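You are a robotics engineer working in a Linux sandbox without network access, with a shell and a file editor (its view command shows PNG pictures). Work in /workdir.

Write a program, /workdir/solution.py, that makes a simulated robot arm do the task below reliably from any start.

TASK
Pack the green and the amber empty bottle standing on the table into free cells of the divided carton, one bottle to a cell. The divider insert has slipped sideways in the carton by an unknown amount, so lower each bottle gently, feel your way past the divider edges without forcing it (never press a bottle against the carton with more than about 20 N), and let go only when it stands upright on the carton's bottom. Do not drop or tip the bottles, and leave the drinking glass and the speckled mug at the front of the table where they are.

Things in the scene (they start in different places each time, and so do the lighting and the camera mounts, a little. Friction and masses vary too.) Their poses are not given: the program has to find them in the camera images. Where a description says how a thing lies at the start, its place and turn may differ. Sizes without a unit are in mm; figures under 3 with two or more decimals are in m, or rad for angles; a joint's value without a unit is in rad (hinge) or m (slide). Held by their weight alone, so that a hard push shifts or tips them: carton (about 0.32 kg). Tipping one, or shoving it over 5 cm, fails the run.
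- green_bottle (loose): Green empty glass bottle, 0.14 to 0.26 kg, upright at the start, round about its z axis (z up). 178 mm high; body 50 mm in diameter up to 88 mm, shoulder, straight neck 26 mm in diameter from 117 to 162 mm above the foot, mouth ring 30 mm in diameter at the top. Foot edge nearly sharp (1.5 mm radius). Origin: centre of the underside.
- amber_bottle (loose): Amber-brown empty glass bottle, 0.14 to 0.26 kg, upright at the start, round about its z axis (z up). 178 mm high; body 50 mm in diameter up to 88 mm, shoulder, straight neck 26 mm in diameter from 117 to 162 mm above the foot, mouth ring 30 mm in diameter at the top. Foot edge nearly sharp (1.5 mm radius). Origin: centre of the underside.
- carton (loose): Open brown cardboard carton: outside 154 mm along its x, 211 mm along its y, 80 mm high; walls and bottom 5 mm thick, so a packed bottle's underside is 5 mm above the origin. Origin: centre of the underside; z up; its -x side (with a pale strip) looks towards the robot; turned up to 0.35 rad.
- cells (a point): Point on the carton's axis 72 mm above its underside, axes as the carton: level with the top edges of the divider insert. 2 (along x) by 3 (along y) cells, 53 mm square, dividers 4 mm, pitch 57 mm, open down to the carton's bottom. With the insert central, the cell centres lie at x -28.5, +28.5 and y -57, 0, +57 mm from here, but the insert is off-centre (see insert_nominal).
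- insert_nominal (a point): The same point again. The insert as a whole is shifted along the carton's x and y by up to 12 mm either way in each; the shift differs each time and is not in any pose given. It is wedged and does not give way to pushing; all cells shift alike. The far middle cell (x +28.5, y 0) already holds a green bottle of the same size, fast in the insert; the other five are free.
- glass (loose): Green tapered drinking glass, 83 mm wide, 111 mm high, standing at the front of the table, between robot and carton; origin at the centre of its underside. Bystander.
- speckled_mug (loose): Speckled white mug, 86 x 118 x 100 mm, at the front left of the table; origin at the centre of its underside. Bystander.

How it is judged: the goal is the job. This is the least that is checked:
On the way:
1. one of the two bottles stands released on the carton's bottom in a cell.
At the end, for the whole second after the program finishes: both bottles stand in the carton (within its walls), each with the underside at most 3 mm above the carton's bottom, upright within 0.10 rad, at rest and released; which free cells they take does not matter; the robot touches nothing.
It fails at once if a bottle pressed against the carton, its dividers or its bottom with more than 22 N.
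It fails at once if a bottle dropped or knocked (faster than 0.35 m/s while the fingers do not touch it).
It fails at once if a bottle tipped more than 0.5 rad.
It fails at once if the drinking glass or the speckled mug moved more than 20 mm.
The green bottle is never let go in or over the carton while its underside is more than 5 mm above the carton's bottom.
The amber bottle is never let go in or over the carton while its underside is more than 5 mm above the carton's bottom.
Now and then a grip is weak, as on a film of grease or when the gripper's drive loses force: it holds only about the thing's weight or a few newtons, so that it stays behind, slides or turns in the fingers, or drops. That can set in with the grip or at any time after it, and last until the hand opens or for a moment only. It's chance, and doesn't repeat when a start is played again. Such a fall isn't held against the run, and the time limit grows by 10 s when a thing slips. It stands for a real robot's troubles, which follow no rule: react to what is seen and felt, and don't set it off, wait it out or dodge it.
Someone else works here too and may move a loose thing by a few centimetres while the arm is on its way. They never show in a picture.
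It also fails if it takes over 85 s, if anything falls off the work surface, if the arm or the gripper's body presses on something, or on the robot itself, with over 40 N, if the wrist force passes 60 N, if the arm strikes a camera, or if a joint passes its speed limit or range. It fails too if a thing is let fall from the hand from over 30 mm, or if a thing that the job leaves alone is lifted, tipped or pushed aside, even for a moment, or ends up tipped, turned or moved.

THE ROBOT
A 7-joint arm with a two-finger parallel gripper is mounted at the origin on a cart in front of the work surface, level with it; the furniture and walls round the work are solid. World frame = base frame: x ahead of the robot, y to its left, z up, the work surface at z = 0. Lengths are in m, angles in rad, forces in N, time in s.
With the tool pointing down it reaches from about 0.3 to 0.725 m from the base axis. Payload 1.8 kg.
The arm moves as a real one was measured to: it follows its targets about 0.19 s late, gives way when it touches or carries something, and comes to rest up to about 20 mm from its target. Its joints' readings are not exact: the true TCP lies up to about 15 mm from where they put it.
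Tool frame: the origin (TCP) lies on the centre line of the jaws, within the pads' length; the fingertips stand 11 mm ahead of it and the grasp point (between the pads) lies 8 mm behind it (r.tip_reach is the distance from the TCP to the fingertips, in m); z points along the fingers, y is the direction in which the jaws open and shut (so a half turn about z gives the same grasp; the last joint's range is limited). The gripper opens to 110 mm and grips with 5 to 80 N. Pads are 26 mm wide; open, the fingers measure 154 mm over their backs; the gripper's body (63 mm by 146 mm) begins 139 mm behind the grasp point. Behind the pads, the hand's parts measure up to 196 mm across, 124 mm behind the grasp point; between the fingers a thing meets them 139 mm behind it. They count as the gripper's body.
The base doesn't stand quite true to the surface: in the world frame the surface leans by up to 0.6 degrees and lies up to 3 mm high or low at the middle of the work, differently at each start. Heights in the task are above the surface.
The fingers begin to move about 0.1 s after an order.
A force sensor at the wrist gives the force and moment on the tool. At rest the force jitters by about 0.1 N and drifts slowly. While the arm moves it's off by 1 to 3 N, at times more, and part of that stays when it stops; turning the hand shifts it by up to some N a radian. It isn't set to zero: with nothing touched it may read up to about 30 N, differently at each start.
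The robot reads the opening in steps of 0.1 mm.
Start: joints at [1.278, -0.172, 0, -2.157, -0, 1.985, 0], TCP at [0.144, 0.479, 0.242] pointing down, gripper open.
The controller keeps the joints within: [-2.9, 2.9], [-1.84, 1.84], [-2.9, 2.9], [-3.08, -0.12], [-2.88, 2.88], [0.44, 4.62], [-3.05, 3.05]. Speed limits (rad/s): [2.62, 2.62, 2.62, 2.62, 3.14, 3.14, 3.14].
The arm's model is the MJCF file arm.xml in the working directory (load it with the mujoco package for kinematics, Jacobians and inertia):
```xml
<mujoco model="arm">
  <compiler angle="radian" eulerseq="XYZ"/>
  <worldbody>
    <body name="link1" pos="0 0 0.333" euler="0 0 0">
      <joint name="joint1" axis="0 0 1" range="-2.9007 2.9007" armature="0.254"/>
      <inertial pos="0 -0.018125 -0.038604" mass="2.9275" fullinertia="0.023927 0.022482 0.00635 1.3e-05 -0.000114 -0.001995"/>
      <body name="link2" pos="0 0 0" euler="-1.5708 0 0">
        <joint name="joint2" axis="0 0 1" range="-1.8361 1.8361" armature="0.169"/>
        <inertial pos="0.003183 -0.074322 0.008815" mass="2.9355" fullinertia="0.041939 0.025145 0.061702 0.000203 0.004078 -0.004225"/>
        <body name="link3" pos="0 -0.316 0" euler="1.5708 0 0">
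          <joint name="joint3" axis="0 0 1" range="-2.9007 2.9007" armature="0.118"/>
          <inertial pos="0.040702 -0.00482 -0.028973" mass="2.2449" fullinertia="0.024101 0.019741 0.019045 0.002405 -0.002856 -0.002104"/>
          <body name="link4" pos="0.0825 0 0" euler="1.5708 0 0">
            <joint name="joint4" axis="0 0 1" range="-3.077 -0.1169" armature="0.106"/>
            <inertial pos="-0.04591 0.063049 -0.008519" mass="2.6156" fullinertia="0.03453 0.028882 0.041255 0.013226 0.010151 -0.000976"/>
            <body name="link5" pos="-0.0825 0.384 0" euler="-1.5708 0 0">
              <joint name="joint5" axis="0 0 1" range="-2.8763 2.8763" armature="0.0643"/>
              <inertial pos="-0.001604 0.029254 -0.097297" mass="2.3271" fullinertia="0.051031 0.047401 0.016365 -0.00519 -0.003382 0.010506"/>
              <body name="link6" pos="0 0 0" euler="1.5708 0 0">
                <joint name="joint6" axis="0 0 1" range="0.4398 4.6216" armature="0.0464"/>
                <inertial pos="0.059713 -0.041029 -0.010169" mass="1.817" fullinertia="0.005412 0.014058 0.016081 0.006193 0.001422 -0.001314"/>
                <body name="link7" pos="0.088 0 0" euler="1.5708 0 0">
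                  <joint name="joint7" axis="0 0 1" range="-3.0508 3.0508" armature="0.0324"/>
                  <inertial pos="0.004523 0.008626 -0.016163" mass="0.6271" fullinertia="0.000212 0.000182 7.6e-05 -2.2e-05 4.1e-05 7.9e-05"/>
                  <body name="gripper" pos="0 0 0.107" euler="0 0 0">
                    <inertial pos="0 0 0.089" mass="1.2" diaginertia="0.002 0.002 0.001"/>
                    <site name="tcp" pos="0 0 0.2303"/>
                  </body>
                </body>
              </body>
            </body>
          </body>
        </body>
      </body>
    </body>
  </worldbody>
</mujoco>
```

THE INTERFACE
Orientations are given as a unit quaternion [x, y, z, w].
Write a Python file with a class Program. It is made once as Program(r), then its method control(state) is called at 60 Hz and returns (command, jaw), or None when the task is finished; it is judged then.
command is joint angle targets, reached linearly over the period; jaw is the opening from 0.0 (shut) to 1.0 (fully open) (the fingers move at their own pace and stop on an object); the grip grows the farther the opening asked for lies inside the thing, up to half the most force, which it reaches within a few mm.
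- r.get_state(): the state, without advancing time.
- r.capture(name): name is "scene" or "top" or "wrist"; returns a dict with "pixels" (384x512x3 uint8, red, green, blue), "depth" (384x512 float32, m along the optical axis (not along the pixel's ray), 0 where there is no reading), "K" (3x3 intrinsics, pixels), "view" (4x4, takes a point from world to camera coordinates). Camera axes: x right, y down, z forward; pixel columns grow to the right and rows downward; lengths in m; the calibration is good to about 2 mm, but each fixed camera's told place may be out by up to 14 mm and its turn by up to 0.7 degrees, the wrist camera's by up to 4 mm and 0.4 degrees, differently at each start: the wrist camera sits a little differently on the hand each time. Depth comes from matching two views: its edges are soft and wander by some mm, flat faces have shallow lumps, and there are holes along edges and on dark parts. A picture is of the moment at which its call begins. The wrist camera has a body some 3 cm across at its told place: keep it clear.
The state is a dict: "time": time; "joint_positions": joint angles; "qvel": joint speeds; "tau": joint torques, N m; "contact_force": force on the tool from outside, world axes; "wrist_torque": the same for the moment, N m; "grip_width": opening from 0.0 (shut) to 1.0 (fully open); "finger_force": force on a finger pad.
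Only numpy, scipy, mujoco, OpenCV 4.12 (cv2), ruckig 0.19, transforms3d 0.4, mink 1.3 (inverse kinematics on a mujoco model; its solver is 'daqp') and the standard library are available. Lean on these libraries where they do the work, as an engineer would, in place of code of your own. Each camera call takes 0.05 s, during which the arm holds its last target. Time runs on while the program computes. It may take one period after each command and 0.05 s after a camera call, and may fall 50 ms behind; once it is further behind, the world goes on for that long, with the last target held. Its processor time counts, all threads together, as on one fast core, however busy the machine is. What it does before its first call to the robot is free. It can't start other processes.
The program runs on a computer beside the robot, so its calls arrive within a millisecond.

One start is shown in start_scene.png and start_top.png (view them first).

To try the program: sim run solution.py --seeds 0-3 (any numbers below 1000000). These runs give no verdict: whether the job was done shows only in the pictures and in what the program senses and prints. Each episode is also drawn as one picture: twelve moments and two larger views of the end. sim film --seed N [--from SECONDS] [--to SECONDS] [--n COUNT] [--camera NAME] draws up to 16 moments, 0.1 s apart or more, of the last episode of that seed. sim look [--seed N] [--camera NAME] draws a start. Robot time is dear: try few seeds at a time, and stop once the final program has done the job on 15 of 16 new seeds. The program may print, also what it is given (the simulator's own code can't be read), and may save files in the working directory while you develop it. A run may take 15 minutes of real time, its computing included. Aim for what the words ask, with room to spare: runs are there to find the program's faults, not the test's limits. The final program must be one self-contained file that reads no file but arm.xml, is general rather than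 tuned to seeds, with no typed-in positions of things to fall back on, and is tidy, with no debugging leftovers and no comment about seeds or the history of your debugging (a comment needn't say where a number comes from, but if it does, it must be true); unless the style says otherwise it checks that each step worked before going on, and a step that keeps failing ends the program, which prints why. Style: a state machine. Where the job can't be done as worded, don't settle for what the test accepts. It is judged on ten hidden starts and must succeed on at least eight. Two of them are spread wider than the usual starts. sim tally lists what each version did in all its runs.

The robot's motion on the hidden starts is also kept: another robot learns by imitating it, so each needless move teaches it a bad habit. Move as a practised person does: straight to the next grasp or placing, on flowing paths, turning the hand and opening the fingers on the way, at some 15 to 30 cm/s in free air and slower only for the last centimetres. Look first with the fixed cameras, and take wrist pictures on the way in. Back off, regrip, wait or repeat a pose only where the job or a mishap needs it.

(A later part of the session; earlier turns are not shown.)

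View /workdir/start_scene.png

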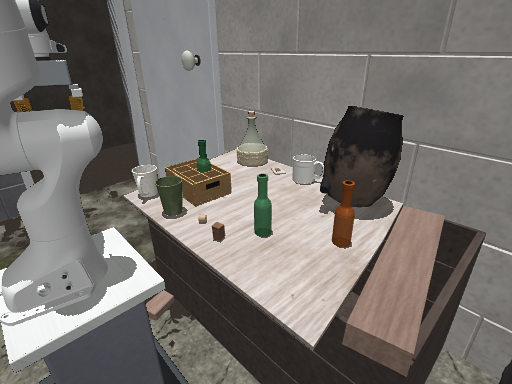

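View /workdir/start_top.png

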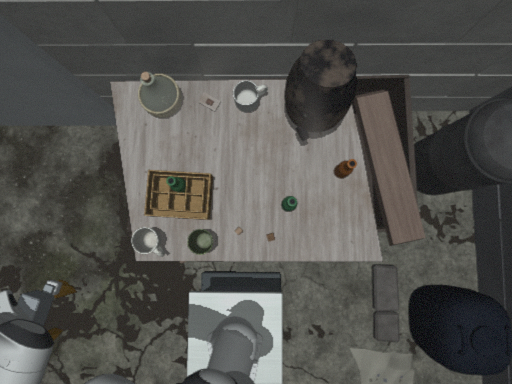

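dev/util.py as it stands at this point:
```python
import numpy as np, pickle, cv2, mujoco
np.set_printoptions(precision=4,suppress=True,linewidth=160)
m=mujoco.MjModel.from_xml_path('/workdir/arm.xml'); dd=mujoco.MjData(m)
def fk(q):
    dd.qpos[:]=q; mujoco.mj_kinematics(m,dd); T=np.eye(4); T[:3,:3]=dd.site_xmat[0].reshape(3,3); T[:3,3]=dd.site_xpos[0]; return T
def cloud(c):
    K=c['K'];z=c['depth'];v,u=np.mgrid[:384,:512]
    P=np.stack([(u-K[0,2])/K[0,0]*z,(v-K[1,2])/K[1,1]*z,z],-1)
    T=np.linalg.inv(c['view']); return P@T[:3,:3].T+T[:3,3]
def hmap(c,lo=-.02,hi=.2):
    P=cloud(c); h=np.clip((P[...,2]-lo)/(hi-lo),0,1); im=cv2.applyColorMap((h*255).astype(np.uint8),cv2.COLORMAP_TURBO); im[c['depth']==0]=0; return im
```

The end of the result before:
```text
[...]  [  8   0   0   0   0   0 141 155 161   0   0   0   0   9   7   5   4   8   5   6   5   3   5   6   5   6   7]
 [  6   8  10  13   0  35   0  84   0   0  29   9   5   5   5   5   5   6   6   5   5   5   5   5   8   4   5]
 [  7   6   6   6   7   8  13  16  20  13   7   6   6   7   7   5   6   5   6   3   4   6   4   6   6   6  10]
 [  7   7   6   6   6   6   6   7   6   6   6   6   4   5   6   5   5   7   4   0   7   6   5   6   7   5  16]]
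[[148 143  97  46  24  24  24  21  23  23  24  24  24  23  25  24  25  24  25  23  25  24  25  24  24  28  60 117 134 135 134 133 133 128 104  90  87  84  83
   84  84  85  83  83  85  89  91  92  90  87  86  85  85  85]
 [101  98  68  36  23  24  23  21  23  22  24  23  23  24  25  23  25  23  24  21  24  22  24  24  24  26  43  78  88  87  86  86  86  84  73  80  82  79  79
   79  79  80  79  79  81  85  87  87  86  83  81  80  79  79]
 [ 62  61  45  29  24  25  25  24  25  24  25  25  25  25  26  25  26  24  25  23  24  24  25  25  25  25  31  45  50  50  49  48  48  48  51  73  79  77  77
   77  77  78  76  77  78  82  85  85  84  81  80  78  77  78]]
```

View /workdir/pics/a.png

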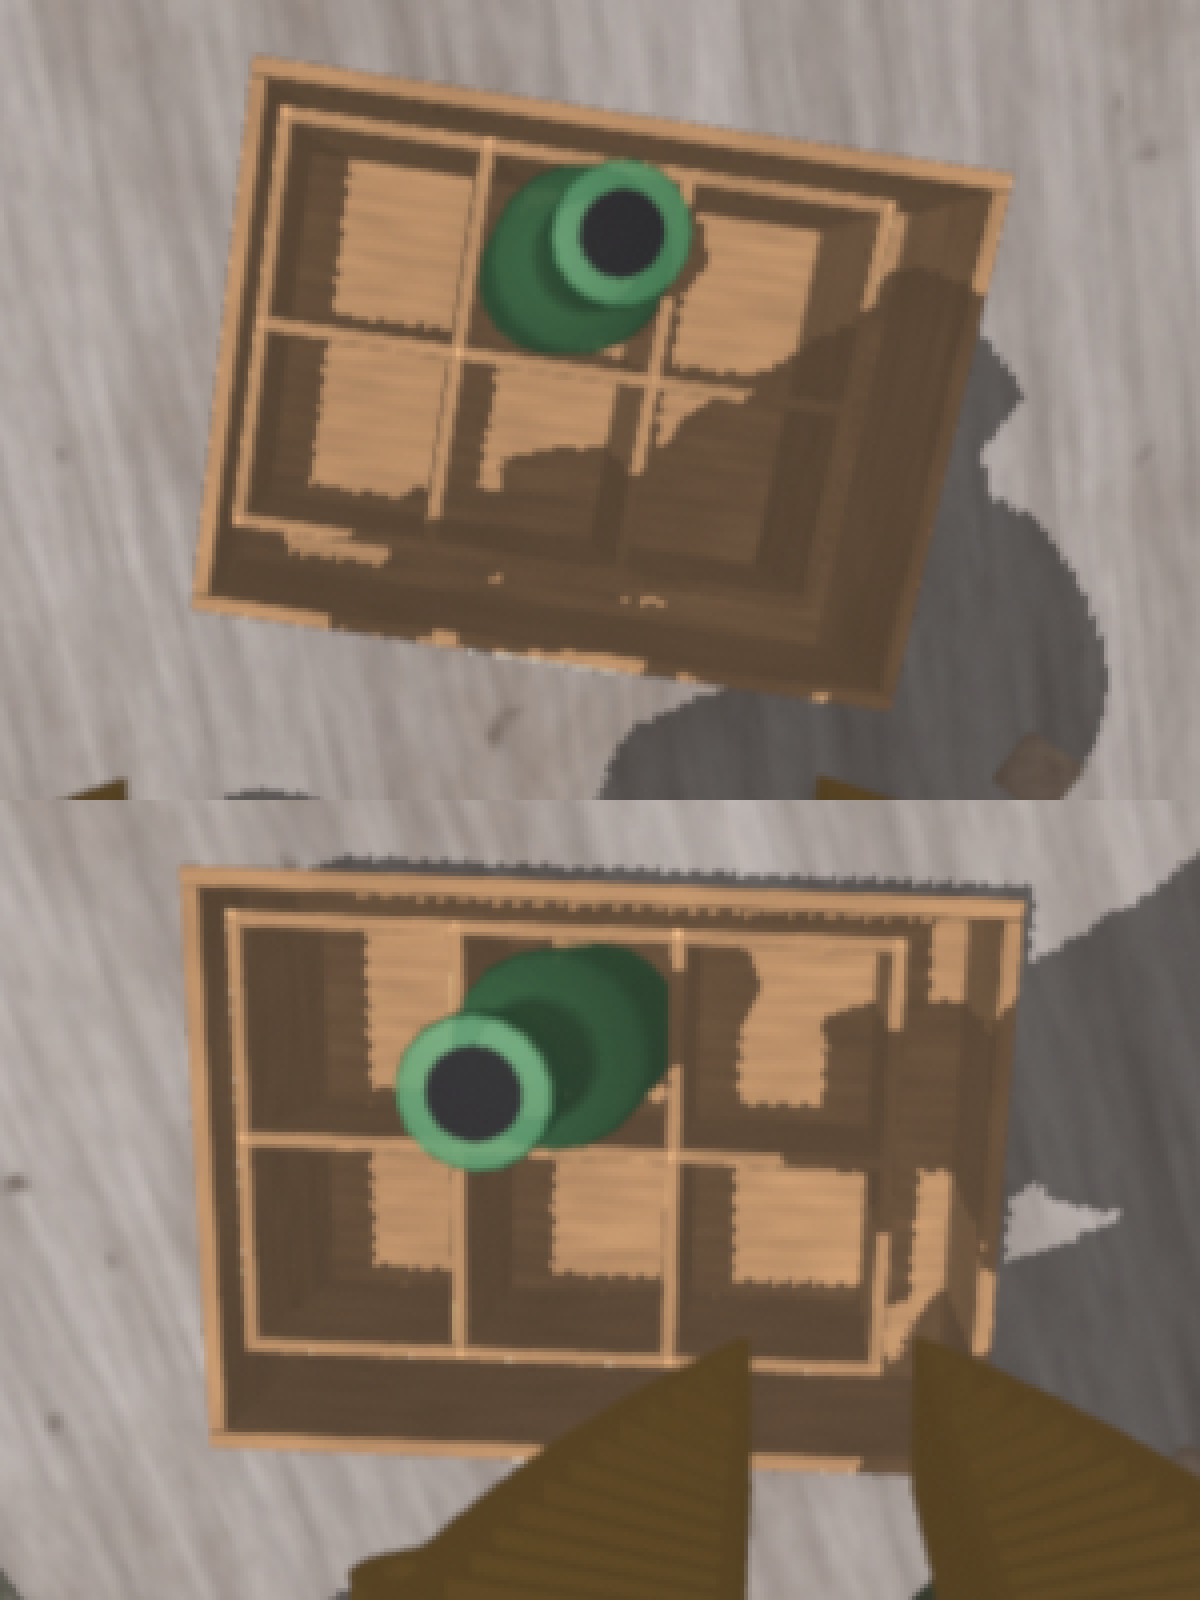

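```bash
cd /workdir; cat > solution.py <<'E'
"""Pack two standing bottles into free cells of a divided carton.

The fixed cameras give the layout; wrist pictures taken on the way steer each grasp and each placing; the wrist
force guards the way down into the cell. Program is a state machine:

    SURVEY -> REACH -> GRASP -> CARRY -> INSERT -> RELEASE -> (REACH for the next bottle) -> DONE
    INSERT -> BACK_OFF -> CARRY      the foot met a divider edge
    any state -> RECOVER -> REACH    the grip failed
"""
import collections
import dataclasses
import enum

import cv2
import mink
import mujoco
import numpy as np
import ruckig
from scipy import ndimage
from scipy.spatial import cKDTree
from scipy.spatial.transform import Rotation

cv2.setNumThreads(1)

UP = np.array([0.0, 0.0, 1.0])

# The things, in m.
BOTTLE_HEIGHT = 0.178
BODY_RADIUS = 0.025
BORE_RADIUS = 0.0095
BOTTLE_WEIGHT = 2.0
CARTON_BOTTOM = 0.005
DIVIDER_TOP = 0.072
DIVIDER_WIDTH = 0.004
PITCH = 0.057

# The hand.
JAW_STROKE = 0.110
JAW_APPROACH = 0.070
JAW_RELEASE = 0.050
FINGER_EDGE = 0.0116  # tool x at which the wrist depth shows the fingers' near edge, on average
FINGER_TIP = 0.0033  # tool z at which it shows their tips, on average
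HAND_SPHERES = np.array(  # tool x, y, z and radius: fingers, knuckles, body, camera and wrist
    [[0, side * y, z, radius] for side in (-1, 1)
     for y, z, radius in ((0.045, 0, 0.018), (0.05, -0.05, 0.025), (0.07, -0.13, 0.035), (0.04, -0.19, 0.04))]
    + [[0.076, -0.007, -0.21, 0.03], [0, 0, -0.28, 0.06]])

# Heights above the table, in m: of the TCP with an empty hand, of the bottle's foot with a full one.
TCP_TRAVEL = 0.240
TCP_CLEAR = 0.205
TCP_GRASP = 0.132
FOOT_TRAVEL = 0.135
FOOT_OVER_BOTTLES = 0.210
FOOT_GATE = 0.087

TRAVEL_SPEED = 0.28
APPROACH_SPEED = 0.16
FEEL_SPEED = 0.03
TOUCH_FORCE = 3.5
LOOK_INTERVAL = 0.15

# The arm's servo, fitted to logged torques: joint and flange springs and dampers, dry friction and delay.
JOINT_STIFFNESS = np.array([40, 30, 50, 25, 35, 25, 10.0])
JOINT_DAMPING = np.array([6.0, 6.8, 5.8, 5.9, 3.5, 2.7, 1.3])
FLANGE_STIFFNESS = np.array([400, 400, 400, 14, 14, 14.0])
FLANGE_DAMPING = np.array([36, 36, 36, 1.9, 1.9, 1.9])
JOINT_FRICTION = np.array([0.76, 0.9, 0.7, 0.68, 0.68, 0.68, 0.28])
LEAD = 0.075


def unit(vector):
    return vector / np.linalg.norm(vector)


def transform(frame, points):
    return points @ frame[:3, :3].T + frame[:3, 3]


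def turn_between(a, b):
    """Rotation vector of the smallest turn that takes unit vector a to unit vector b."""
    axis = np.cross(a, b)
    return axis / np.sinc(np.arctan2(np.linalg.norm(axis), a @ b) / np.pi)


def yaw_matrix(yaw):
    c, s = np.cos(yaw), np.sin(yaw)
    return np.array([[c, -s, 0], [s, c, 0], [0, 0, 1]])


def robust_fit(design, values, tolerances):
    """Least squares, refitted on the values within each tolerance in turn. Returns the fit and the inliers."""
    inliers = np.ones(len(values), bool)
    for tolerance in tolerances:
        fit = np.linalg.lstsq(design[inliers], values[inliers], rcond=None)[0]
        inliers = np.abs(design @ fit - values) < tolerance
    return fit, inliers


# ---------------------------------------------------------------------------------------------------- seeing

@dataclasses.dataclass
class Bottle:
    colour: str
    foot: np.ndarray
    up: np.ndarray


@dataclasses.dataclass
class Insert:
    """The divider grid. Its origin is on the table, under the bottle that was packed from the start."""
    origin: np.ndarray
    yaw: float
    up: np.ndarray
    score: float = 0.0

    def cell(self, side):
        """The table point under the middle of the near row's left (+1) or right (-1) corner cell."""
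        offset = yaw_matrix(self.yaw) @ [-PITCH, side * PITCH, 0]
        return self.origin + offset - UP * (offset @ self.up)


def divider_samples():
    """Points along the divider tops, clear of the crossings, and the direction across the divider at each."""
    along = np.linspace(-0.021, 0.021, 12)
    points = [[x * PITCH, row * PITCH + a, DIVIDER_TOP] for x in (-1.5, -0.5, 0.5) for row in (-1, 0, 1) for a in along]
    across = [[1.0, 0, 0]] * len(points)
    points += [[row * PITCH + a, y * PITCH, DIVIDER_TOP] for y in (-1.5, -0.5, 0.5, 1.5) for row in (-1, 0) for a in along]
    across += [[0, 1.0, 0]] * (len(points) - len(across))
    return np.array(points), np.array(across)


DIVIDER_POINTS, DIVIDER_ACROSS = divider_samples()
HOLLOW_POINTS = np.array([[x * PITCH + dx, y * PITCH + dy, DIVIDER_TOP] for x in (-1, 0) for y in (-1, 0, 1)
                          for dx in (-0.012, 0, 0.012) for dy in (-0.012, 0, 0.012) if x or y])


class Picture:
    """One capture, with the table plane fitted to it. Points are in the table's frame unless said otherwise."""

    def __init__(self, shot, shift=np.zeros(3)):
        self.rgb, self.depth, self.K = shot["pixels"], shot["depth"], shot["K"]
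        self.brightness = self.rgb.astype(np.float32) @ np.float32([0.45, 0.45, 0.1])
        camera = np.linalg.inv(shot["view"])
        camera[:3, 3] += shift
        rows, columns = np.indices(self.depth.shape, np.float32)
        rays = np.dstack([(columns - np.float32(self.K[0, 2])) / np.float32(self.K[0, 0]),
                          (rows - np.float32(self.K[1, 2])) / np.float32(self.K[1, 1]), np.ones_like(rows)])
        local = rays * np.where(self.depth > 0, self.depth, np.float32(np.nan))[..., None]
        self.table = self.fit_table(transform(camera, local[::5, ::5].reshape(-1, 3)))
        self.up = self.table[:3, 2]
        self.camera = np.linalg.inv(self.table) @ camera
        self.view = np.linalg.inv(self.camera)
        self.points = cv2.transform(local, self.camera[:3])
        self.height = np.ascontiguousarray(self.points[..., 2])

    @staticmethod
    def fit_table(points):
        points = points[(np.abs(points[:, 2]) < 0.04) & (points[:, 0] > 0.25) & (np.hypot(*points[:, :2].T) < 0.9)]
        frame = np.eye(4)
        if len(points) > 300:
            points = points[np.abs(points[:, 2] - np.median(points[:, 2])) < 0.015]
            design = np.c_[points[:, :2], np.ones(len(points))]
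            fit, _ = robust_fit(design, points[:, 2], (0.008, 0.005, 0.003, 0.002, 0.002, 0.002))
            frame[:3, :3] = Rotation.from_rotvec(turn_between(UP, unit(np.r_[-fit[:2], 1]))).as_matrix()
            frame[2, 3] = fit[2]
        return frame

    def to_world(self, points):
        return transform(self.table, points)

    def from_world(self, points):
        return transform(np.linalg.inv(self.table), points)

    def project(self, points):
        pixels = transform(self.view, points) @ self.K.T
        return (pixels[..., :2] / pixels[..., 2:]).astype(np.float32)

    def sample(self, image, points):
        """A float image's values where the points appear; NaN outside the picture."""
        pixels = self.project(points)
        values = cv2.remap(image, pixels.reshape(-1, pixels.shape[-2], 2), None, cv2.INTER_LINEAR,
                           borderValue=(np.nan,) * 3)
        return values.reshape(points.shape[:-1] + image.shape[2:])

    def standing_bottles(self):
        """Slim things of a bottle's height within the arm's reach."""
        tall = self.height > 0.125
        points, colours = self.points[tall], self.rgb[tall].astype(float)
        near = (np.hypot(*points[:, :2].T) < 0.85) & (points[:, 2] < 0.215)
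        points, colours = points[near], colours[near]
        top = points[(points[:, 2] > 0.155) & (points[:, 2] < 0.195)]
        if len(top) < 10:
            return []
        bins = ((top[:, :2] - top[:, :2].min(0)) / 0.008).astype(int)
        counts = np.zeros(bins.max(0) + 1)
        np.add.at(counts, tuple(bins.T), 1)
        labels, count = ndimage.label(counts > max(0, 0.02 * counts.max()), np.ones((3, 3)))
        bottles = []
        for label in range(1, count + 1):
            cluster = top[labels[tuple(bins.T)] == label]
            summit = np.percentile(cluster[:, 2], 90)
            if len(cluster) < 10 or not 0.166 < summit < 0.191:
                continue
            centre = np.median(cluster[cluster[:, 2] > summit - 0.008, :2], axis=0)
            distance = np.hypot(*(points[:, :2] - centre).T)
            inside = distance < 0.024
            around = ~inside & (distance < 0.038) & (points[:, 2] > 0.14)
            too_tall = inside & (points[:, 2] > 0.2)
            red, green, blue = np.median(colours[inside], axis=0) if inside.any() else (0, 0, 0)
            if around.sum() + 3 * too_tall.sum() > 0.3 * inside.sum() or max(red, green) < 1.12 * min(red, green):
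                continue
            bottles.append(Bottle("green" if green > red else "amber", self.to_world(np.r_[centre, 0]), self.up))
        return bottles

    def mouth(self, guess, search):
        """The centre of the dark bore of a bottle's mouth within `search` of the guess, or None."""
        angles = np.linspace(0, 2 * np.pi, 32, endpoint=False)
        spokes = np.c_[np.cos(angles), np.sin(angles), 0 * angles]
        steps = np.arange(-search, search + 1e-4, 0.0015)
        centres = guess + np.stack(np.meshgrid(steps, steps, [0]), -1).reshape(-1, 1, 3)
        bore = self.sample(self.brightness, centres + 0.007 * spokes[::2])
        ring = self.sample(self.brightness, centres + 0.012 * spokes[::2])
        contrast = np.nan_to_num(np.clip((ring - bore) / (ring + bore + 1), -0.3, 0.3)).mean(1)
        if contrast.max() < 0.12:
            return None
        centre = centres[contrast.argmax(), 0]
        heights = self.sample(self.height, centre + 0.006 * spokes)
        if np.isfinite(heights).sum() < 8:
            return None
        ray = centre - self.camera[:3, 3]
        centre = centre + ray * (np.nanmedian(heights) - centre[2]) / ray[2]
        radii = np.arange(0.006, 0.013, 0.00025)
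        for _ in range(2):
            profiles = self.sample(self.brightness, centre + spokes[:, None] * radii[:, None])
            rise = np.nan_to_num(np.diff(profiles)).clip(0) ** 3 + 1e-9
            edges = rise @ (radii[1:] + radii[:-1]) / 2 / rise.sum(1)
            fit, inliers = robust_fit(np.c_[spokes[:, :2], np.ones(32)], edges, (0.0015, 0.0008, 0.0005))
            centre = centre + [fit[0], fit[1], 0]
        return centre if inliers.sum() >= 20 and abs(fit[2] - BORE_RADIUS) < 0.0012 else None

    def bottle_near(self, known, reach):
        """The standing bottle of the same colour nearest to a known one, placed exactly by its mouth, or None."""
        distance = lambda bottle: np.linalg.norm((bottle.foot - known.foot)[:2])
        for bottle in sorted(self.standing_bottles(), key=distance):
            if bottle.colour == known.colour and distance(bottle) < reach:
                mouth = self.mouth(self.from_world(bottle.foot) + BOTTLE_HEIGHT * UP, 0.009)
                if mouth is not None:
                    return Bottle(bottle.colour, self.to_world(mouth * [1, 1, 0]), self.up)
        return None

    def insert_around(self, bottle, yaws):
        """The grid that best fits the ridges in the depth picture if it holds this bottle in its far middle cell."""
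        origin = self.from_world(bottle.foot) * [1, 1, 0]
        turns = np.array([yaw_matrix(yaw).T for yaw in yaws])

        def mean_height(points):
            heights = self.sample(self.height, origin + points @ turns)
            seen = heights < 0.095
            return np.where(seen, heights, 0).sum(1) / np.maximum(seen.sum(1), len(points) / 4)

        scores = ndimage.uniform_filter1d(mean_height(DIVIDER_POINTS) - 0.5 * mean_height(HOLLOW_POINTS), 3)
        return Insert(self.to_world(origin), yaws[scores.argmax()], self.up, scores.max())

    def refine_insert(self, insert):
        """Fit the grid to the edges of the pale divider tops. Returns None if too little of it shows."""
        origin, turn = self.from_world(insert.origin) * [1, 1, 0], yaw_matrix(insert.yaw)
        step = 0.00025
        offsets = np.arange(-48, 49) * step
        probes = origin + (DIVIDER_POINTS[:, None] + DIVIDER_ACROSS[:, None] * offsets[:, None]) @ turn.T
        hidden = cv2.dilate((self.height > 0.095).astype(np.float32), np.ones((7, 7)))
        slope = ndimage.gaussian_filter1d(np.nan_to_num(self.sample(self.brightness, probes)), 2, axis=1, order=1)
        clear = self.sample(hidden, probes) == 0
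        slope *= ndimage.minimum_filter1d(clear, 9, axis=1)
        slope /= np.abs(slope).max(1, keepdims=True) + 0.6
        half = round(DIVIDER_WIDTH / 2 / step)
        response = np.roll(slope, half, 1) - np.roll(slope, -half, 1)

        twists = np.linspace(-0.06, 0.06, 41)
        shifts = np.arange(-16, 17)
        levers = np.cross(DIVIDER_POINTS, DIVIDER_ACROSS)[:, 2]
        index = 48 + np.rint(twists[:, None] * levers / step).astype(int)[..., None] + shifts
        votes = response[np.arange(len(levers))[:, None], index]
        totals = [votes[:, DIVIDER_ACROSS[:, axis] > 0].sum(1) for axis in (0, 1)]
        best = (totals[0].max(1) + totals[1].max(1)).argmax()
        strength = min(total[best].max() for total in totals)
        if strength < 12:
            return None
        shift = [shifts[total[best].argmax()] * step for total in totals]
        return Insert(self.to_world(origin + turn @ [*shift, 0]), insert.yaw + twists[best], self.up, strength)

    def insert_near(self, known, reach):
        """The grid near a known one, measured exactly, or None."""
        yaws = known.yaw + np.arange(-0.4, 0.41, 0.02)
        grids = [self.insert_around(bottle, yaws) for bottle in self.standing_bottles()
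                 if bottle.colour == "green" and np.linalg.norm((bottle.foot - known.origin)[:2]) < reach]
        best = max(grids, key=lambda grid: grid.score, default=None)
        return self.refine_insert(best) if best and best.score > 0.03 else None

    def foot(self, mouth, guess):
        """The foot of the bottle hanging from `mouth`, found by its outline near the guess, or None."""
        axis = unit(mouth - guess)
        sight = self.camera[:3, 3] - guess
        front = unit(sight - axis * (sight @ axis))
        side = np.cross(axis, front)
        angles = np.linspace(-1.2, 1.2, 41)[:, None]
        outward = np.cos(angles) * front + np.sin(angles) * side
        step = 0.00025
        radii = BODY_RADIUS + np.arange(-44, 45) * step
        colours = self.sample(self.rgb.astype(np.float32), guess + 0.0015 * axis + outward[:, None] * radii[:, None])
        edge = np.linalg.norm(ndimage.gaussian_filter1d(np.nan_to_num(colours), 2, axis=1, order=1), axis=2)
        edge /= edge.max(1, keepdims=True) + 1.0
        shifts = np.stack(np.meshgrid(np.arange(-28, 29), np.arange(-28, 29)), -1).reshape(-1, 2)
        index = 44 + np.rint(shifts @ np.c_[np.cos(angles), np.sin(angles)].T).astype(int)
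        scores = edge[np.arange(len(angles)), index].mean(1)
        self.foot_score = scores.max()
        if scores.max() < 0.55:
            return None
        forward, sideways = shifts[scores.argmax()] * step
        return mouth - BOTTLE_HEIGHT * unit(mouth - guess - forward * front - sideways * side)


def wrist_camera_error(shot, hand):
    """How far the wrist camera sits from its told place, in the tool frame, judged by where it sees the fingers."""
    picture = Picture(shot)
    points = transform(np.linalg.inv(hand) @ picture.table, picture.points)
    solid = cv2.erode((points[..., 2] < 0.03).astype(np.uint8), np.ones((3, 3))) > 0
    errors = []
    for side in (-1, 1):
        finger = side * points[..., 1] > 0
        band = points[finger & (points[..., 2] > -0.03) & (points[..., 2] < -0.01)]
        if len(band) < 100:
            return np.zeros(3)
        errors.append([FINGER_EDGE - np.percentile(band[:, 0], 90), -side * np.percentile(side * band[:, 1], 5),
                       FINGER_TIP - np.sort(points[finger & solid][:, 2])[-20]])
    return np.clip(np.mean(errors, axis=0), -0.005, 0.005)


# ---------------------------------------------------------------------------------------------------- moving

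def hand_rotation(pose):
    """Rotation of a hand pose (x, y, z, lean about x, lean about y, heading). With no lean the hand points down."""
    return Rotation.from_rotvec([pose[3], pose[4], 0]).as_matrix() @ yaw_matrix(pose[5]) @ np.diag([1, -1, -1])


class Stroke:
    """A smooth rest-to-rest change of the hand pose, bowed sideways by `bow` at its middle."""

    def __init__(self, start, delta, speed, bow=np.zeros(3)):
        self.start, self.delta, self.bow = start, np.array(delta, float), np.r_[bow, 0, 0, 0]
        distance = np.hypot(np.linalg.norm(self.delta[:3]), 2.5 * np.linalg.norm(bow))
        self.length = max(distance, 0.22 * np.linalg.norm(self.delta[3:]), 1e-5)
        query = ruckig.InputParameter(1)
        query.current_position, query.target_position = [0.0], [self.length]
        query.max_velocity, query.max_acceleration, query.max_jerk = [speed], [0.9], [4.5]
        self.profile = ruckig.Trajectory(1)
        ruckig.Ruckig(1).calculate(query, self.profile)

    @property
    def end(self):
        return self.start + self.profile.duration

    def progress(self, t):
        return self.profile.at_time(min(max(t - self.start, 0), self.profile.duration))[0][0] / self.length

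    def time_at(self, progress):
        return next((t for t in np.arange(self.start, self.end, 0.01) if self.progress(t) >= progress), self.end)

    def at(self, t):
        u = self.progress(t)
        return u * self.delta + 4 * u * (1 - u) * self.bow


class Brake:
    """A steady slowing to rest from a velocity."""

    def __init__(self, start, velocity):
        duration = 0.03 + np.linalg.norm(velocity[:3]) / 1.2
        self.start, self.end, self.delta = start, start + duration, velocity * duration / 2

    def at(self, t):
        u = min(max((t - self.start) / (self.end - self.start), 0), 1)
        return self.delta * u * (2 - u)


class Path:
    """The hand's reference pose over time: a sum of strokes, which overlap into one flowing motion."""

    def __init__(self, origin):
        self.origin, self.strokes = np.array(origin, float), []

    def at(self, t):
        return self.origin + sum(stroke.at(t) for stroke in self.strokes)

    @property
    def goal(self):
        return self.origin + sum(stroke.delta for stroke in self.strokes)

    @property
    def end(self):
        return max((stroke.end for stroke in self.strokes), default=0.0)

    def move_to(self, start, goal, speed, bow=np.zeros(3)):
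        self.strokes.append(Stroke(start, goal - self.goal, speed, bow))
        return self.strokes[-1]

    def move_by(self, start, offset, speed):
        return self.move_to(start, self.goal + np.r_[offset, 0, 0, 0], speed)

    def stop(self, t):
        self.origin, self.strokes = self.at(t), [Brake(t, (self.at(t) - self.at(t - 0.01)) / 0.01)]


class Arm:
    """Makes the soft, sticky arm follow a Path, by inverting its servo model and feeding back the joint error."""

    def __init__(self):
        self.model = mujoco.MjModel.from_xml_path("arm.xml")
        self.data = mujoco.MjData(self.model)
        self.config = mink.Configuration(self.model)
        self.reach = mink.FrameTask("tcp", "site", position_cost=1.0, orientation_cost=0.5)
        self.posture = mink.PostureTask(self.model, cost=[1e-4, 1e-4, 3e-3, 1e-4, 1e-4, 1e-4, 1e-4], gain=0.05)
        self.limits = [mink.ConfigurationLimit(self.model, min_distance_from_limits=0.1)]
        self.history = collections.deque(maxlen=12)
        self.velocity = np.zeros(7)
        self.trim = np.zeros(7)
        self.load = 0.0
        self.trimming = True

    def begin(self, t, q):
        self.config.update(q)
        self.posture.set_target(q)
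        self.history.append((t, q.copy()))

    def hand(self, q):
        self.data.qpos[:] = q
        mujoco.mj_kinematics(self.model, self.data)
        frame = np.eye(4)
        frame[:3, :3], frame[:3, 3] = self.data.site_xmat[0].reshape(3, 3), self.data.site_xpos[0]
        return frame

    def solve(self, pose):
        rotation = mink.SO3.from_matrix(hand_rotation(pose))
        self.reach.set_target(mink.SE3.from_rotation_and_translation(rotation, pose[:3]))
        for _ in range(2):
            step = mink.solve_ik(self.config, [self.reach, self.posture], 1.0, "daqp", damping=1e-7, limits=self.limits)
            self.config.integrate_inplace(step, 1.0)
        return self.config.q

    def command(self, t, q, path, extra_lead):
        t_last, q_last = self.history[-1]
        dt = t + LEAD - t_last
        q_ref = self.solve(path.at(t + LEAD))
        velocity = (q_ref - q_last) / dt
        acceleration = np.clip((velocity - self.velocity) / dt, -5, 5)
        self.velocity = velocity
        self.history.append((t + LEAD, q_ref))
        times, references = zip(*self.history)
        error = np.array([np.interp(t, times, joint) for joint in np.transpose(references)]) - q

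        model, data = self.model, self.config.data
        flange, tip, inertial = np.zeros((6, 7)), np.zeros((3, 7)), np.zeros(7)
        mujoco.mj_jacBody(model, data, flange[:3], flange[3:], model.body("gripper").id)
        mujoco.mj_jacSite(model, data, tip, None, 0)
        mujoco.mj_crb(model, data)
        mujoco.mj_mulM(model, data, inertial, acceleration)
        stiffness = np.diag(JOINT_STIFFNESS) + flange.T * FLANGE_STIFFNESS @ flange
        damping = np.diag(JOINT_DAMPING) + flange.T * FLANGE_DAMPING @ flange
        if self.trimming:
            self.trim = np.clip(self.trim + 2.5 * min(dt, 0.07) * stiffness @ np.clip(error, -0.005, 0.005), -3, 3)
        friction = JOINT_FRICTION * np.tanh((velocity + 10 * error) / 0.007)
        torque = damping @ velocity + inertial + friction + self.trim + self.load * tip[2]
        target = q_ref + extra_lead * velocity + 0.6 * error + np.linalg.solve(stiffness, torque)
        return np.clip(target, model.jnt_range[:, 0] + 0.02, model.jnt_range[:, 1] - 0.02)


def plan_route(start, goal, bottles):
    """The least bow that keeps a level move off the robot's base and clear of the bottles, or None."""
    sideways = unit(np.cross(UP, goal - start) + 1e-9)
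    u = np.linspace(0, 1, 50)[:, None]
    for size in sorted(np.arange(-0.14, 0.141, 0.01), key=abs):
        route = (start + u * (goal - start) + 4 * u * (1 - u) * size * sideways)[:, :2]
        keep_off = [(np.zeros(2), 0.35)] + [(foot[:2], distance) for foot, distance in bottles]
        gaps = [(np.linalg.norm(route - centre, axis=1), distance) for centre, distance in keep_off]
        if all(gap.min() > min(distance, gap[0] - 0.004, gap[-1] - 0.004) for gap, distance in gaps):
            return size * sideways
    return None


# ---------------------------------------------------------------------------------------------------- the job

class State(enum.Enum):
    SURVEY = enum.auto()
    REACH = enum.auto()
    GRASP = enum.auto()
    CARRY = enum.auto()
    INSERT = enum.auto()
    BACK_OFF = enum.auto()
    RELEASE = enum.auto()
    RECOVER = enum.auto()
    DONE = enum.auto()


class GiveUp(Exception):
    """A step keeps failing."""


@dataclasses.dataclass
class Grip:
    """Where the held bottle is, in the tool frame."""
    mouth: np.ndarray
    foot: np.ndarray

    @property
    def axis(self):
        return unit(self.mouth - self.foot)


class Program:
    """Each state is a generator that yields once per control period and returns the next state."""

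    def __init__(self, r):
        self.robot = r
        self.arm = Arm()
        self.path = None
        self.jaw = JAW_STROKE
        self.extra_lead = 0.0
        self.camera_error = np.zeros(3)
        self.last_look = -1.0
        self.forces = collections.deque(maxlen=30)
        self.failures = collections.Counter()
        self.waiting, self.packed = [], []
        self.bottle = self.insert = self.clutter = self.grip = None
        self.sides = []
        self.felt = np.zeros(3)
        self.machine = self.run()

    def control(self, state):
        self.sense(state)
        self.forces.append(np.r_[state["contact_force"], state["wrist_torque"]])
        self.extra_lead = 0.0
        if next(self.machine, State.DONE) is State.DONE:
            return None
        self.sense(self.robot.get_state())
        return self.arm.command(self.now, self.q, self.path, self.extra_lead), self.jaw / JAW_STROKE

    def run(self):
        handlers = {State.SURVEY: self.survey, State.REACH: self.reach, State.GRASP: self.grasp,
                    State.CARRY: self.carry, State.INSERT: self.insert_bottle, State.BACK_OFF: self.back_off,
                    State.RELEASE: self.release, State.RECOVER: self.recover}
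        state = State.SURVEY
        try:
            while state is not State.DONE:
                self.say(state.name)
                state = yield from handlers[state]()
            self.say("both bottles are packed")
        except GiveUp as reason:
            self.say(f"giving up in {state.name}: {reason}")

    # Helpers shared by the states.

    def sense(self, state):
        self.now, self.q = state["time"], state["joint_positions"]
        self.soon = self.now + LEAD
        self.hand = self.arm.hand(self.q)
        self.width = state["grip_width"] * JAW_STROKE
        self.squeeze = state["finger_force"]

    def say(self, text):
        print(f"{self.now:6.2f} s  {text}")

    def count_failure(self, reason, limit):
        self.say(reason)
        self.failures[reason] += 1
        if self.failures[reason] >= limit:
            raise GiveUp(f"{reason}, {limit} times")

    def wait_until(self, t):
        while self.now < t:
            yield

    def look(self):
        """Take a wrist picture. The target before it is set ahead, because the arm holds that target meanwhile."""
        self.extra_lead = 0.025
        yield
        picture = Picture(self.robot.capture("wrist"), self.hand[:3, :3] @ self.camera_error)
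        picture.hand = np.linalg.inv(picture.table) @ self.hand
        self.sense(self.robot.get_state())
        self.last_look = self.now
        return picture

    @property
    def look_due(self):
        return self.now > self.last_look + LOOK_INTERVAL

    @property
    def lag(self):
        return self.path.at(self.now)[:3] - self.hand[:3, 3]

    def wrench(self, samples):
        return np.mean(list(self.forces)[-samples:], axis=0)

    def distance_to(self, point):
        return np.linalg.norm((point - self.hand[:3, 3])[:2])

    def steer(self, goal):
        """Bend the motion under way to a new goal. Returns the sideways size of the change."""
        change = goal - self.path.goal
        if np.abs(change[:3]).max() > 0.0002 or np.abs(change[3:]).max() > 0.002:
            self.path.move_to(self.soon, goal, APPROACH_SPEED)
        return np.linalg.norm(change[:2])

    def grasp_pose(self, heading, height):
        return np.r_[self.bottle.foot + height * self.bottle.up, turn_between(UP, self.bottle.up)[:2], heading]

    def grasp_heading(self):
        """The heading nearest to the carton's at which the hand has room at the bottle."""
        others = [bottle.foot for bottle in self.waiting] + [self.insert.origin] + self.packed
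        necks = cKDTree([foot + height * UP for foot in others for height in np.arange(0.11, 0.18, 0.01)])

        def cost(turn):
            pose = self.grasp_pose(self.insert.yaw + turn, TCP_GRASP)
            centres = pose[:3] + HAND_SPHERES[:, :3] @ hand_rotation(pose).T
            room = np.minimum(self.clutter.query(centres)[0], necks.query(centres)[0] - 0.015) - HAND_SPHERES[:, 3]
            return abs(turn) + 100 * max(0.025 - room.min(), 0)

        return self.insert.yaw + min(np.linspace(-1.6, 1.6, 17), key=cost)

    def place_pose(self, height):
        """The hand pose that holds the bottle upright over its cell with its foot at this height."""
        pose = np.r_[np.zeros(5), self.insert.yaw]
        pose[3:5] = turn_between(hand_rotation(pose) @ self.grip.axis, self.insert.up)[:2]
        foot = self.insert.cell(self.sides[0]) + self.felt + height * self.insert.up
        pose[:3] = foot - hand_rotation(pose) @ self.grip.foot
        return pose

    @property
    def foot_height(self):
        return (transform(self.hand, self.grip.foot) - self.insert.cell(self.sides[0])) @ self.insert.up

    def measure_grip(self, picture):
        """Update where the bottle is in the hand. Returns False if its mouth is not between the fingers."""
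        old = self.grip
        mouth = picture.mouth(transform(picture.hand, old.mouth), 0.012)
        if mouth is None:
            return False
        to_hand = np.linalg.inv(picture.hand)
        neck = transform(picture.hand, old.mouth - 0.04 * old.axis)
        guess = transform(picture.hand, old.foot) + mouth - transform(picture.hand, old.mouth)
        foot = picture.foot(mouth, guess)
        self.grip = Grip(transform(to_hand, mouth), transform(to_hand, guess if foot is None else foot))
        return True

    # The states.

    def survey(self):
        """Find the bottles and the carton from above, and settle the order and the cells."""
        self.arm.begin(self.now, self.q)
        self.path = Path(np.r_[self.hand[:3, 3], 0, 0, np.arctan2(self.hand[1, 0], self.hand[0, 0])])
        self.camera_error = wrist_camera_error(self.robot.capture("wrist"), self.hand)
        while True:
            picture = Picture(self.robot.capture("top"))
            bottles = picture.standing_bottles()
            grids = [picture.insert_around(bottle, np.arange(-0.7, 0.71, 0.02))
                     for bottle in bottles if bottle.colour == "green"]
            self.insert = max(grids, key=lambda grid: grid.score, default=None)
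            if self.insert:
                distance = lambda bottle: np.linalg.norm(bottle.foot - self.insert.origin)
                self.waiting = sorted(bottles, key=distance)[1:]
            if sorted(bottle.colour for bottle in self.waiting) == ["amber", "green"]:
                break
            self.count_failure("the carton and the two bottles are not all in view", 5)
            yield
        points = picture.to_world(picture.points[picture.height > 0.04][::3])
        points = points[np.hypot(*points[:, :2].T) < 1.0]
        for bottle in bottles:
            points = points[np.linalg.norm((points - bottle.foot)[:, :2], axis=1) > 0.04]
        self.clutter = cKDTree(points)
        last = self.waiting[-1].foot
        self.sides = sorted((-1, 1), key=lambda side: -np.linalg.norm(self.insert.cell(side) - last))
        self.bottle = self.waiting.pop(0)
        yield
        return State.REACH

    def reach(self):
        """Travel to the bottle and come down around its neck, following it in the wrist pictures."""
        heading = self.grasp_heading()
        self.jaw = JAW_APPROACH
        start = self.soon
        if self.path.goal[2] < self.bottle.foot[2] + TCP_CLEAR:
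            self.path.move_by(start, UP * (self.bottle.foot[2] + TCP_TRAVEL - self.path.goal[2]), TRAVEL_SPEED)
        while start < self.path.end and self.path.at(start)[2] < self.bottle.foot[2] + TCP_CLEAR:
            start += 0.02
        goal = self.grasp_pose(heading, TCP_TRAVEL)
        bow = plan_route(self.path.goal[:3], goal[:3], [])
        arrival = self.path.move_to(start, goal, TRAVEL_SPEED, np.zeros(3) if bow is None else bow).end
        descent = None
        while descent is None or self.now < descent.end - 0.3:
            if descent and self.now > descent.start + 0.3 and self.wrench(2)[2] - self.forces[0][2] > 8:
                self.count_failure("the fingers met something on the way down", 3)
                self.path.stop(self.soon)
                return State.REACH
            if not (self.look_due and self.distance_to(self.bottle.foot) < 0.2):
                yield
                continue
            seen = (yield from self.look()).bottle_near(self.bottle, 0.1)
            if seen is None:
                if descent is None and self.now > arrival + 0.5:
                    self.count_failure("the bottle is not where it was", 3)
                    return State.RECOVER
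                continue
            moved = np.linalg.norm((seen.foot - self.bottle.foot)[:2]) > 0.008
            self.bottle = seen
            if moved and descent and descent.start < self.soon:
                self.count_failure("the bottle has moved", 5)
                self.path.stop(self.soon)
                return State.REACH
            if moved and descent:
                self.path.strokes.remove(descent)
                descent = None
            if moved:
                heading = self.grasp_heading()
            self.steer(self.grasp_pose(heading, TCP_GRASP if descent else TCP_TRAVEL))
            if descent is None:
                begin = max(self.soon, self.path.end - 0.45)
                descent = self.path.move_to(begin, self.grasp_pose(heading, TCP_GRASP), APPROACH_SPEED)
        return State.GRASP

    def grasp(self):
        """Close on the neck, gently until the pads touch, and check that the neck is between them."""
        self.jaw = 0.042
        yield from self.wait_until(self.path.end - 0.1)
        self.arm.trimming = False
        deadline = self.now + 1.5
        while self.now < deadline and self.squeeze < 15:
            self.jaw = max(self.jaw - 0.001, 0.0)
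            yield
        self.jaw = 0.0
        self.arm.trimming = True
        if not 0.022 < self.width < 0.034:
            self.count_failure("the fingers did not close on the neck", 4)
            return State.RECOVER
        to_hand = np.linalg.inv(self.hand)
        self.grip = Grip(transform(to_hand, self.bottle.foot + BOTTLE_HEIGHT * self.bottle.up),
                         transform(to_hand, self.bottle.foot))
        self.felt = np.zeros(3)
        self.arm.load = BOTTLE_WEIGHT
        others = [(bottle.foot, 0.075) for bottle in self.waiting]
        others += [(foot, 0.07) for foot in [self.insert.origin] + self.packed]
        bow = plan_route(self.bottle.foot, self.insert.cell(self.sides[0]), others)
        self.level = FOOT_OVER_BOTTLES if bow is None else FOOT_TRAVEL
        lift = self.path.move_by(self.soon, self.level * self.bottle.up, TRAVEL_SPEED)
        self.path.move_to(lift.time_at(1 - 0.075 / self.level), self.place_pose(self.level), TRAVEL_SPEED,
                          np.zeros(3) if bow is None else bow)
        return State.CARRY

    def carry(self):
        """Bring the foot to just above its cell, measuring the bottle in the hand and the grid on the way."""
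        descent, settled, misses = None, False, 0
        deadline = self.path.end + 4
        while not (settled and self.now > descent.end - 0.25 and np.linalg.norm(self.lag[:2]) < 0.0015):
            if self.width < 0.02 or misses >= 2:
                self.count_failure("the bottle slipped from the fingers", 4)
                return State.RECOVER
            if self.now > deadline:
                raise GiveUp("cannot line the bottle up with its cell")
            if not self.look_due:
                yield
                continue
            picture = yield from self.look()
            misses = 0 if self.measure_grip(picture) else misses + 1
            seen = picture.insert_near(self.insert, 0.1) if self.distance_to(self.insert.origin) < 0.24 else None
            if seen is None:
                continue
            moved = np.linalg.norm((seen.cell(self.sides[0]) - self.insert.cell(self.sides[0]))[:2]) > 0.006
            self.insert = seen
            if moved and descent and descent.start > self.soon:
                self.path.strokes.remove(descent)
                descent = None
            change = self.steer(self.place_pose(FOOT_GATE if descent else self.level))
            if descent is None:
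                begin = max(self.soon, self.path.end - 0.45)
                descent = self.path.move_to(begin, self.place_pose(FOOT_GATE), APPROACH_SPEED)
            settled = change < 0.001 and self.now > descent.end - 0.5
        return State.INSERT

    def insert_bottle(self):
        """Lower the bottle until it touches something: slowly past the divider edges and onto the bottom."""
        hurry = 0.035
        self.path.move_by(self.soon, -(FOOT_GATE + 0.008 - hurry) * self.insert.up, FEEL_SPEED)
        self.free = self.wrench(12)
        inside = False
        while self.now < self.path.end + 0.5:
            yield
            height = self.foot_height
            if height > DIVIDER_TOP + 0.004:
                self.free = self.wrench(12)
            if not inside and height < DIVIDER_TOP - 0.006:
                inside = True
                self.path.move_by(self.soon, -hurry * self.insert.up, 2 * FEEL_SPEED)
            self.arm.trimming = not inside
            if self.width < 0.02:
                break
            if self.wrench(3)[2] - self.free[2] > TOUCH_FORCE:
                self.path.stop(self.soon)
                self.say(f"touch at {1000 * height:.1f} mm")
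                return State.RELEASE if height < CARTON_BOTTOM + 0.0035 else State.BACK_OFF
        self.count_failure("the bottle slipped from the fingers", 4)
        return State.RECOVER

    def back_off(self):
        self.count_failure("the foot met a divider", 1)
        yield

    def release(self):
        """Let go, rise, and check that the bottle stands in its cell."""
        self.arm.load = 0.0
        self.path.move_by(self.soon, UP * max(-self.lag[2], 0), FEEL_SPEED)
        while self.width < 0.04:
            self.jaw = min(max(self.jaw, self.width - 0.002) + 0.002, JAW_RELEASE)
            yield
        self.arm.trimming = True
        self.packed.append(self.insert.cell(self.sides.pop(0)))
        rise = self.path.move_by(self.soon, (TCP_TRAVEL - TCP_GRASP) * self.insert.up, TRAVEL_SPEED)
        yield from self.wait_until(rise.time_at(0.2))
        picture = yield from self.look()
        expected = picture.from_world(self.packed[-1]) + (CARTON_BOTTOM + BOTTLE_HEIGHT) * UP
        mouth = picture.mouth(expected, 0.012)
        self.say(f"mouth error {None if mouth is None else (1000 * (mouth - expected)).round(1)}")
        self.failures.clear()
        if self.waiting:
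            self.bottle = self.waiting.pop(0)
            return State.REACH
        yield from self.wait_until(rise.end)
        return State.DONE

    def recover(self):
        raise GiveUp("no recovery")
        yield
E
cat > dev/t1.py <<'E'
from util import *
import sys,time;sys.path.insert(0,'/workdir');import solution as S
for s in range(8):
    d=pickle.load(open(f'/workdir/data/s{s}.pkl','rb'));t=time.process_time()
    print(s,S.wrist_camera_error(d['wrist'],fk(d['state']['joint_positions']))*1e3)
    for cam in('top','scene'):
      p=S.Picture(d[cam]);b=p.standing_bottles()
      for x in b:
        g=p.insert_around(x,np.arange(-.7,.71,.02));print('  ',cam,x.colour,x.foot,round(g.yaw,2),round(g.score,4))
    print(time.process_time()-t)
log,pics=pickle.load(open('/workdir/data/p1.pkl','rb'))
for st,c in pics:
    t=time.process_time();p=S.Picture(c);t1=time.process_time()
    for b in p.standing_bottles():
        e=p.bottle_near(b,.1);print(b.colour,b.foot,e and e.foot)
        if b.colour=='green': g=p.insert_around(b,np.arange(-.7,.71,.02));print('   ',g,p.refine_insert(g))
    print(t1-t,time.process_time()-t1)
E
cd dev; python3 t1.py
```

```text
0 [ 1.7227 -0.8477  1.4538]
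   top amber [ 0.4575 -0.1763 -0.0033] 0.44 0.0037
   top green [ 0.5327 -0.2376 -0.0038] 0.18 0.0058
   top green [ 0.5612  0.1221 -0.0014] -0.4 0.0322
   scene amber [ 0.4388 -0.1984  0.012 ] 0.62 0.0135
   scene green [ 0.5144 -0.2557  0.0105] -0.7 0.0205
   scene green [0.5555 0.1124 0.0159] -0.34 0.0393
0.11137453100000005
1 [1.0954 3.0443 0.972 ]
   top green [ 0.4212 -0.1728 -0.0064] 0.2 0.0034
   top amber [ 0.5021 -0.0306 -0.0062] -0.6 0.002
   top green [ 0.5181  0.1981 -0.0043] 0.32 0.0409
   scene green [ 0.4269 -0.2017  0.0001] 0.32 0.0105
   scene amber [ 0.51   -0.0576  0.0007] 0.24 0.022
   scene green [0.5324 0.17   0.0024] 0.36 0.0405
0.10089145100000008
2 [ 2.7607 -0.6412 -0.6479]
   top green [ 0.3635 -0.4091  0.0055] 0.28 -0.0224
   top amber [ 0.5727 -0.119   0.0097] -0.7 0.0046
   top green [0.6531 0.0594 0.0121] -0.3 0.0309
   scene green [ 0.3425 -0.4189 -0.0057] -0.22 0.0078
   scene amber [ 0.5481 -0.127   0.0002] -0.48 0.0213
   scene green [0.6365 0.0554 0.0037] -0.32 0.0397
0.06889283300000004
3 [-0.1053  0.2303  0.9774]
   top green [ 0.502  -0.1924  0.0092] -0.64 0.0033
   top amber [ 0.507  -0.3764  0.0104] 0.7 0.0065
   top green [ 0.6425 -0.0071  0.0088] 0.06 0.0419
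   scene green [ 0.4949 -0.1824 -0.0071] -0.7 0.0147
   scene amber [ 0.5015 -0.3674 -0.0064] -0.44 0.0079
   scene green [ 0.6334  0.0062 -0.0056] 0.1 0.041
0.07431682100000003
4 [-1.1504  0.1239 -2.9568]
   top green [ 0.4565 -0.3745 -0.0021] 0.7 0.0068
   top amber [ 0.5199 -0.0367 -0.002 ] 0.56 0.0024
   top green [ 0.5877  0.191  -0.0022] -0.3 0.0424
   scene green [ 0.4587 -0.3884  0.0073] -0.34 0.0095
   scene amber [ 0.522  -0.0514  0.0058] -0.5 0.0169
   scene green [0.583  0.1885 0.0046] -0.26 0.0385
0.048553352999999966
5 [-2.9906 -0.7163 -1.9015]
   top green [ 0.3471 -0.3236 -0.0131] 0.04 0.0039
   top amber [ 0.431  -0.2451 -0.0122] -0.38 0.0067
   top green [ 0.5619  0.0822 -0.0083] -0.16 0.0423
   scene green [ 0.3484 -0.332  -0.0053] -0.14 0.0087
   scene amber [ 0.4302 -0.255  -0.0053] -0.04 0.0091
   scene green [ 0.5623  0.0803 -0.0047] -0.2 0.0407
0.067169971
6 [-0.0561 -0.9497  1.3938]
   top green [ 0.4084 -0.1141  0.0137] -0.28 0.0038
   top amber [ 0.5049 -0.2015  0.0133] 0.4 0.0035
   top green [0.6174 0.1699 0.0123] -0.1 0.0421
   scene green [ 0.4075 -0.1097  0.0122] -0.1 0.0174
   scene amber [ 0.5025 -0.1958  0.0115] 0.12 0.014
   scene green [0.6144 0.1743 0.0131] 0.02 0.0383
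0.049372592999999965
7 [0.0271 1.5562 1.2117]
   top green [ 0.4534 -0.1624 -0.0087] 0.48 0.0048
   top amber [ 0.5145 -0.3629 -0.0097] -0.44 0.0051
   top green [ 0.5635  0.1134 -0.0043] -0.18 0.0433
   scene green [ 0.4383 -0.1698 -0.0035] -0.66 0.0134
   scene amber [ 0.4973 -0.3642 -0.0059] -0.44 0.0092
   scene green [ 0.5532  0.1066 -0.0004] -0.22 0.0412
0.04895037400000013
green [0.5674 0.1181 0.0104] [0.5669 0.117  0.0104]
    Insert(origin=array([0.5674, 0.1181, 0.0104]), yaw=np.float64(-0.33999999999999964), up=array([-0.0142,  0.0025,  0.9999]), score=np.float64(0.05834287291335911)) Insert(origin=array([0.5669, 0.1167, 0.0104]), yaw=np.float64(-0.33699999999999963), up=array([-0.0142,  0.0025,  0.9999]), score=np.float32(93.56209))
0.006400662999999973 0.01890065300000021
amber [ 0.449  -0.198   0.0071] [ 0.4459 -0.1988  0.0071]
green [ 0.5257 -0.255   0.0077] [ 0.5247 -0.256   0.0077]
    Insert(origin=array([ 0.5257, -0.255 ,  0.0077]), yaw=np.float64(0.4600000000000011), up=array([-0.0016,  0.0095,  1.    ]), score=np.float64(0.0029271770259637416)) None
0.0063361190000001955 0.02401305099999984
amber [ 0.4482 -0.1974  0.0068] [ 0.4464 -0.197   0.0068]
green [ 0.5259 -0.2526  0.0074] [ 0.5254 -0.254   0.0074]
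    Insert(origin=array([ 0.5259, -0.2526,  0.0074]), yaw=np.float64(0.4800000000000011), up=array([-0.0019,  0.0083,  1.    ]), score=np.float64(0.0028893271979415283)) None
0.006534389000000029 0.026481331999999913
amber [ 0.4486 -0.1969  0.0068] [ 0.4464 -0.1971  0.0068]
green [ 0.5259 -0.2529  0.0075] [ 0.5254 -0.2541  0.0075]
    Insert(origin=array([ 0.5259, -0.2529,  0.0075]), yaw=np.float64(0.4800000000000011), up=array([-0.0018,  0.0084,  1.    ]), score=np.float64(0.0027123707256740386)) None
0.006129915999999902 0.02451187300000024
green [0.5642 0.1144 0.0087] [0.5635 0.1159 0.0087]
    Insert(origin=array([0.5642, 0.1144, 0.0087]), yaw=np.float64(-0.33999999999999964), up=array([-0.012 ,  0.0051,  0.9999]), score=np.float64(0.05827553400797764)) Insert(origin=array([0.5635, 0.116 , 0.0087]), yaw=np.float64(-0.33099999999999963), up=array([-0.012 ,  0.0051,  0.9999]), score=np.float32(104.411934))
0.0060964119999997735 0.018352742000000255
```

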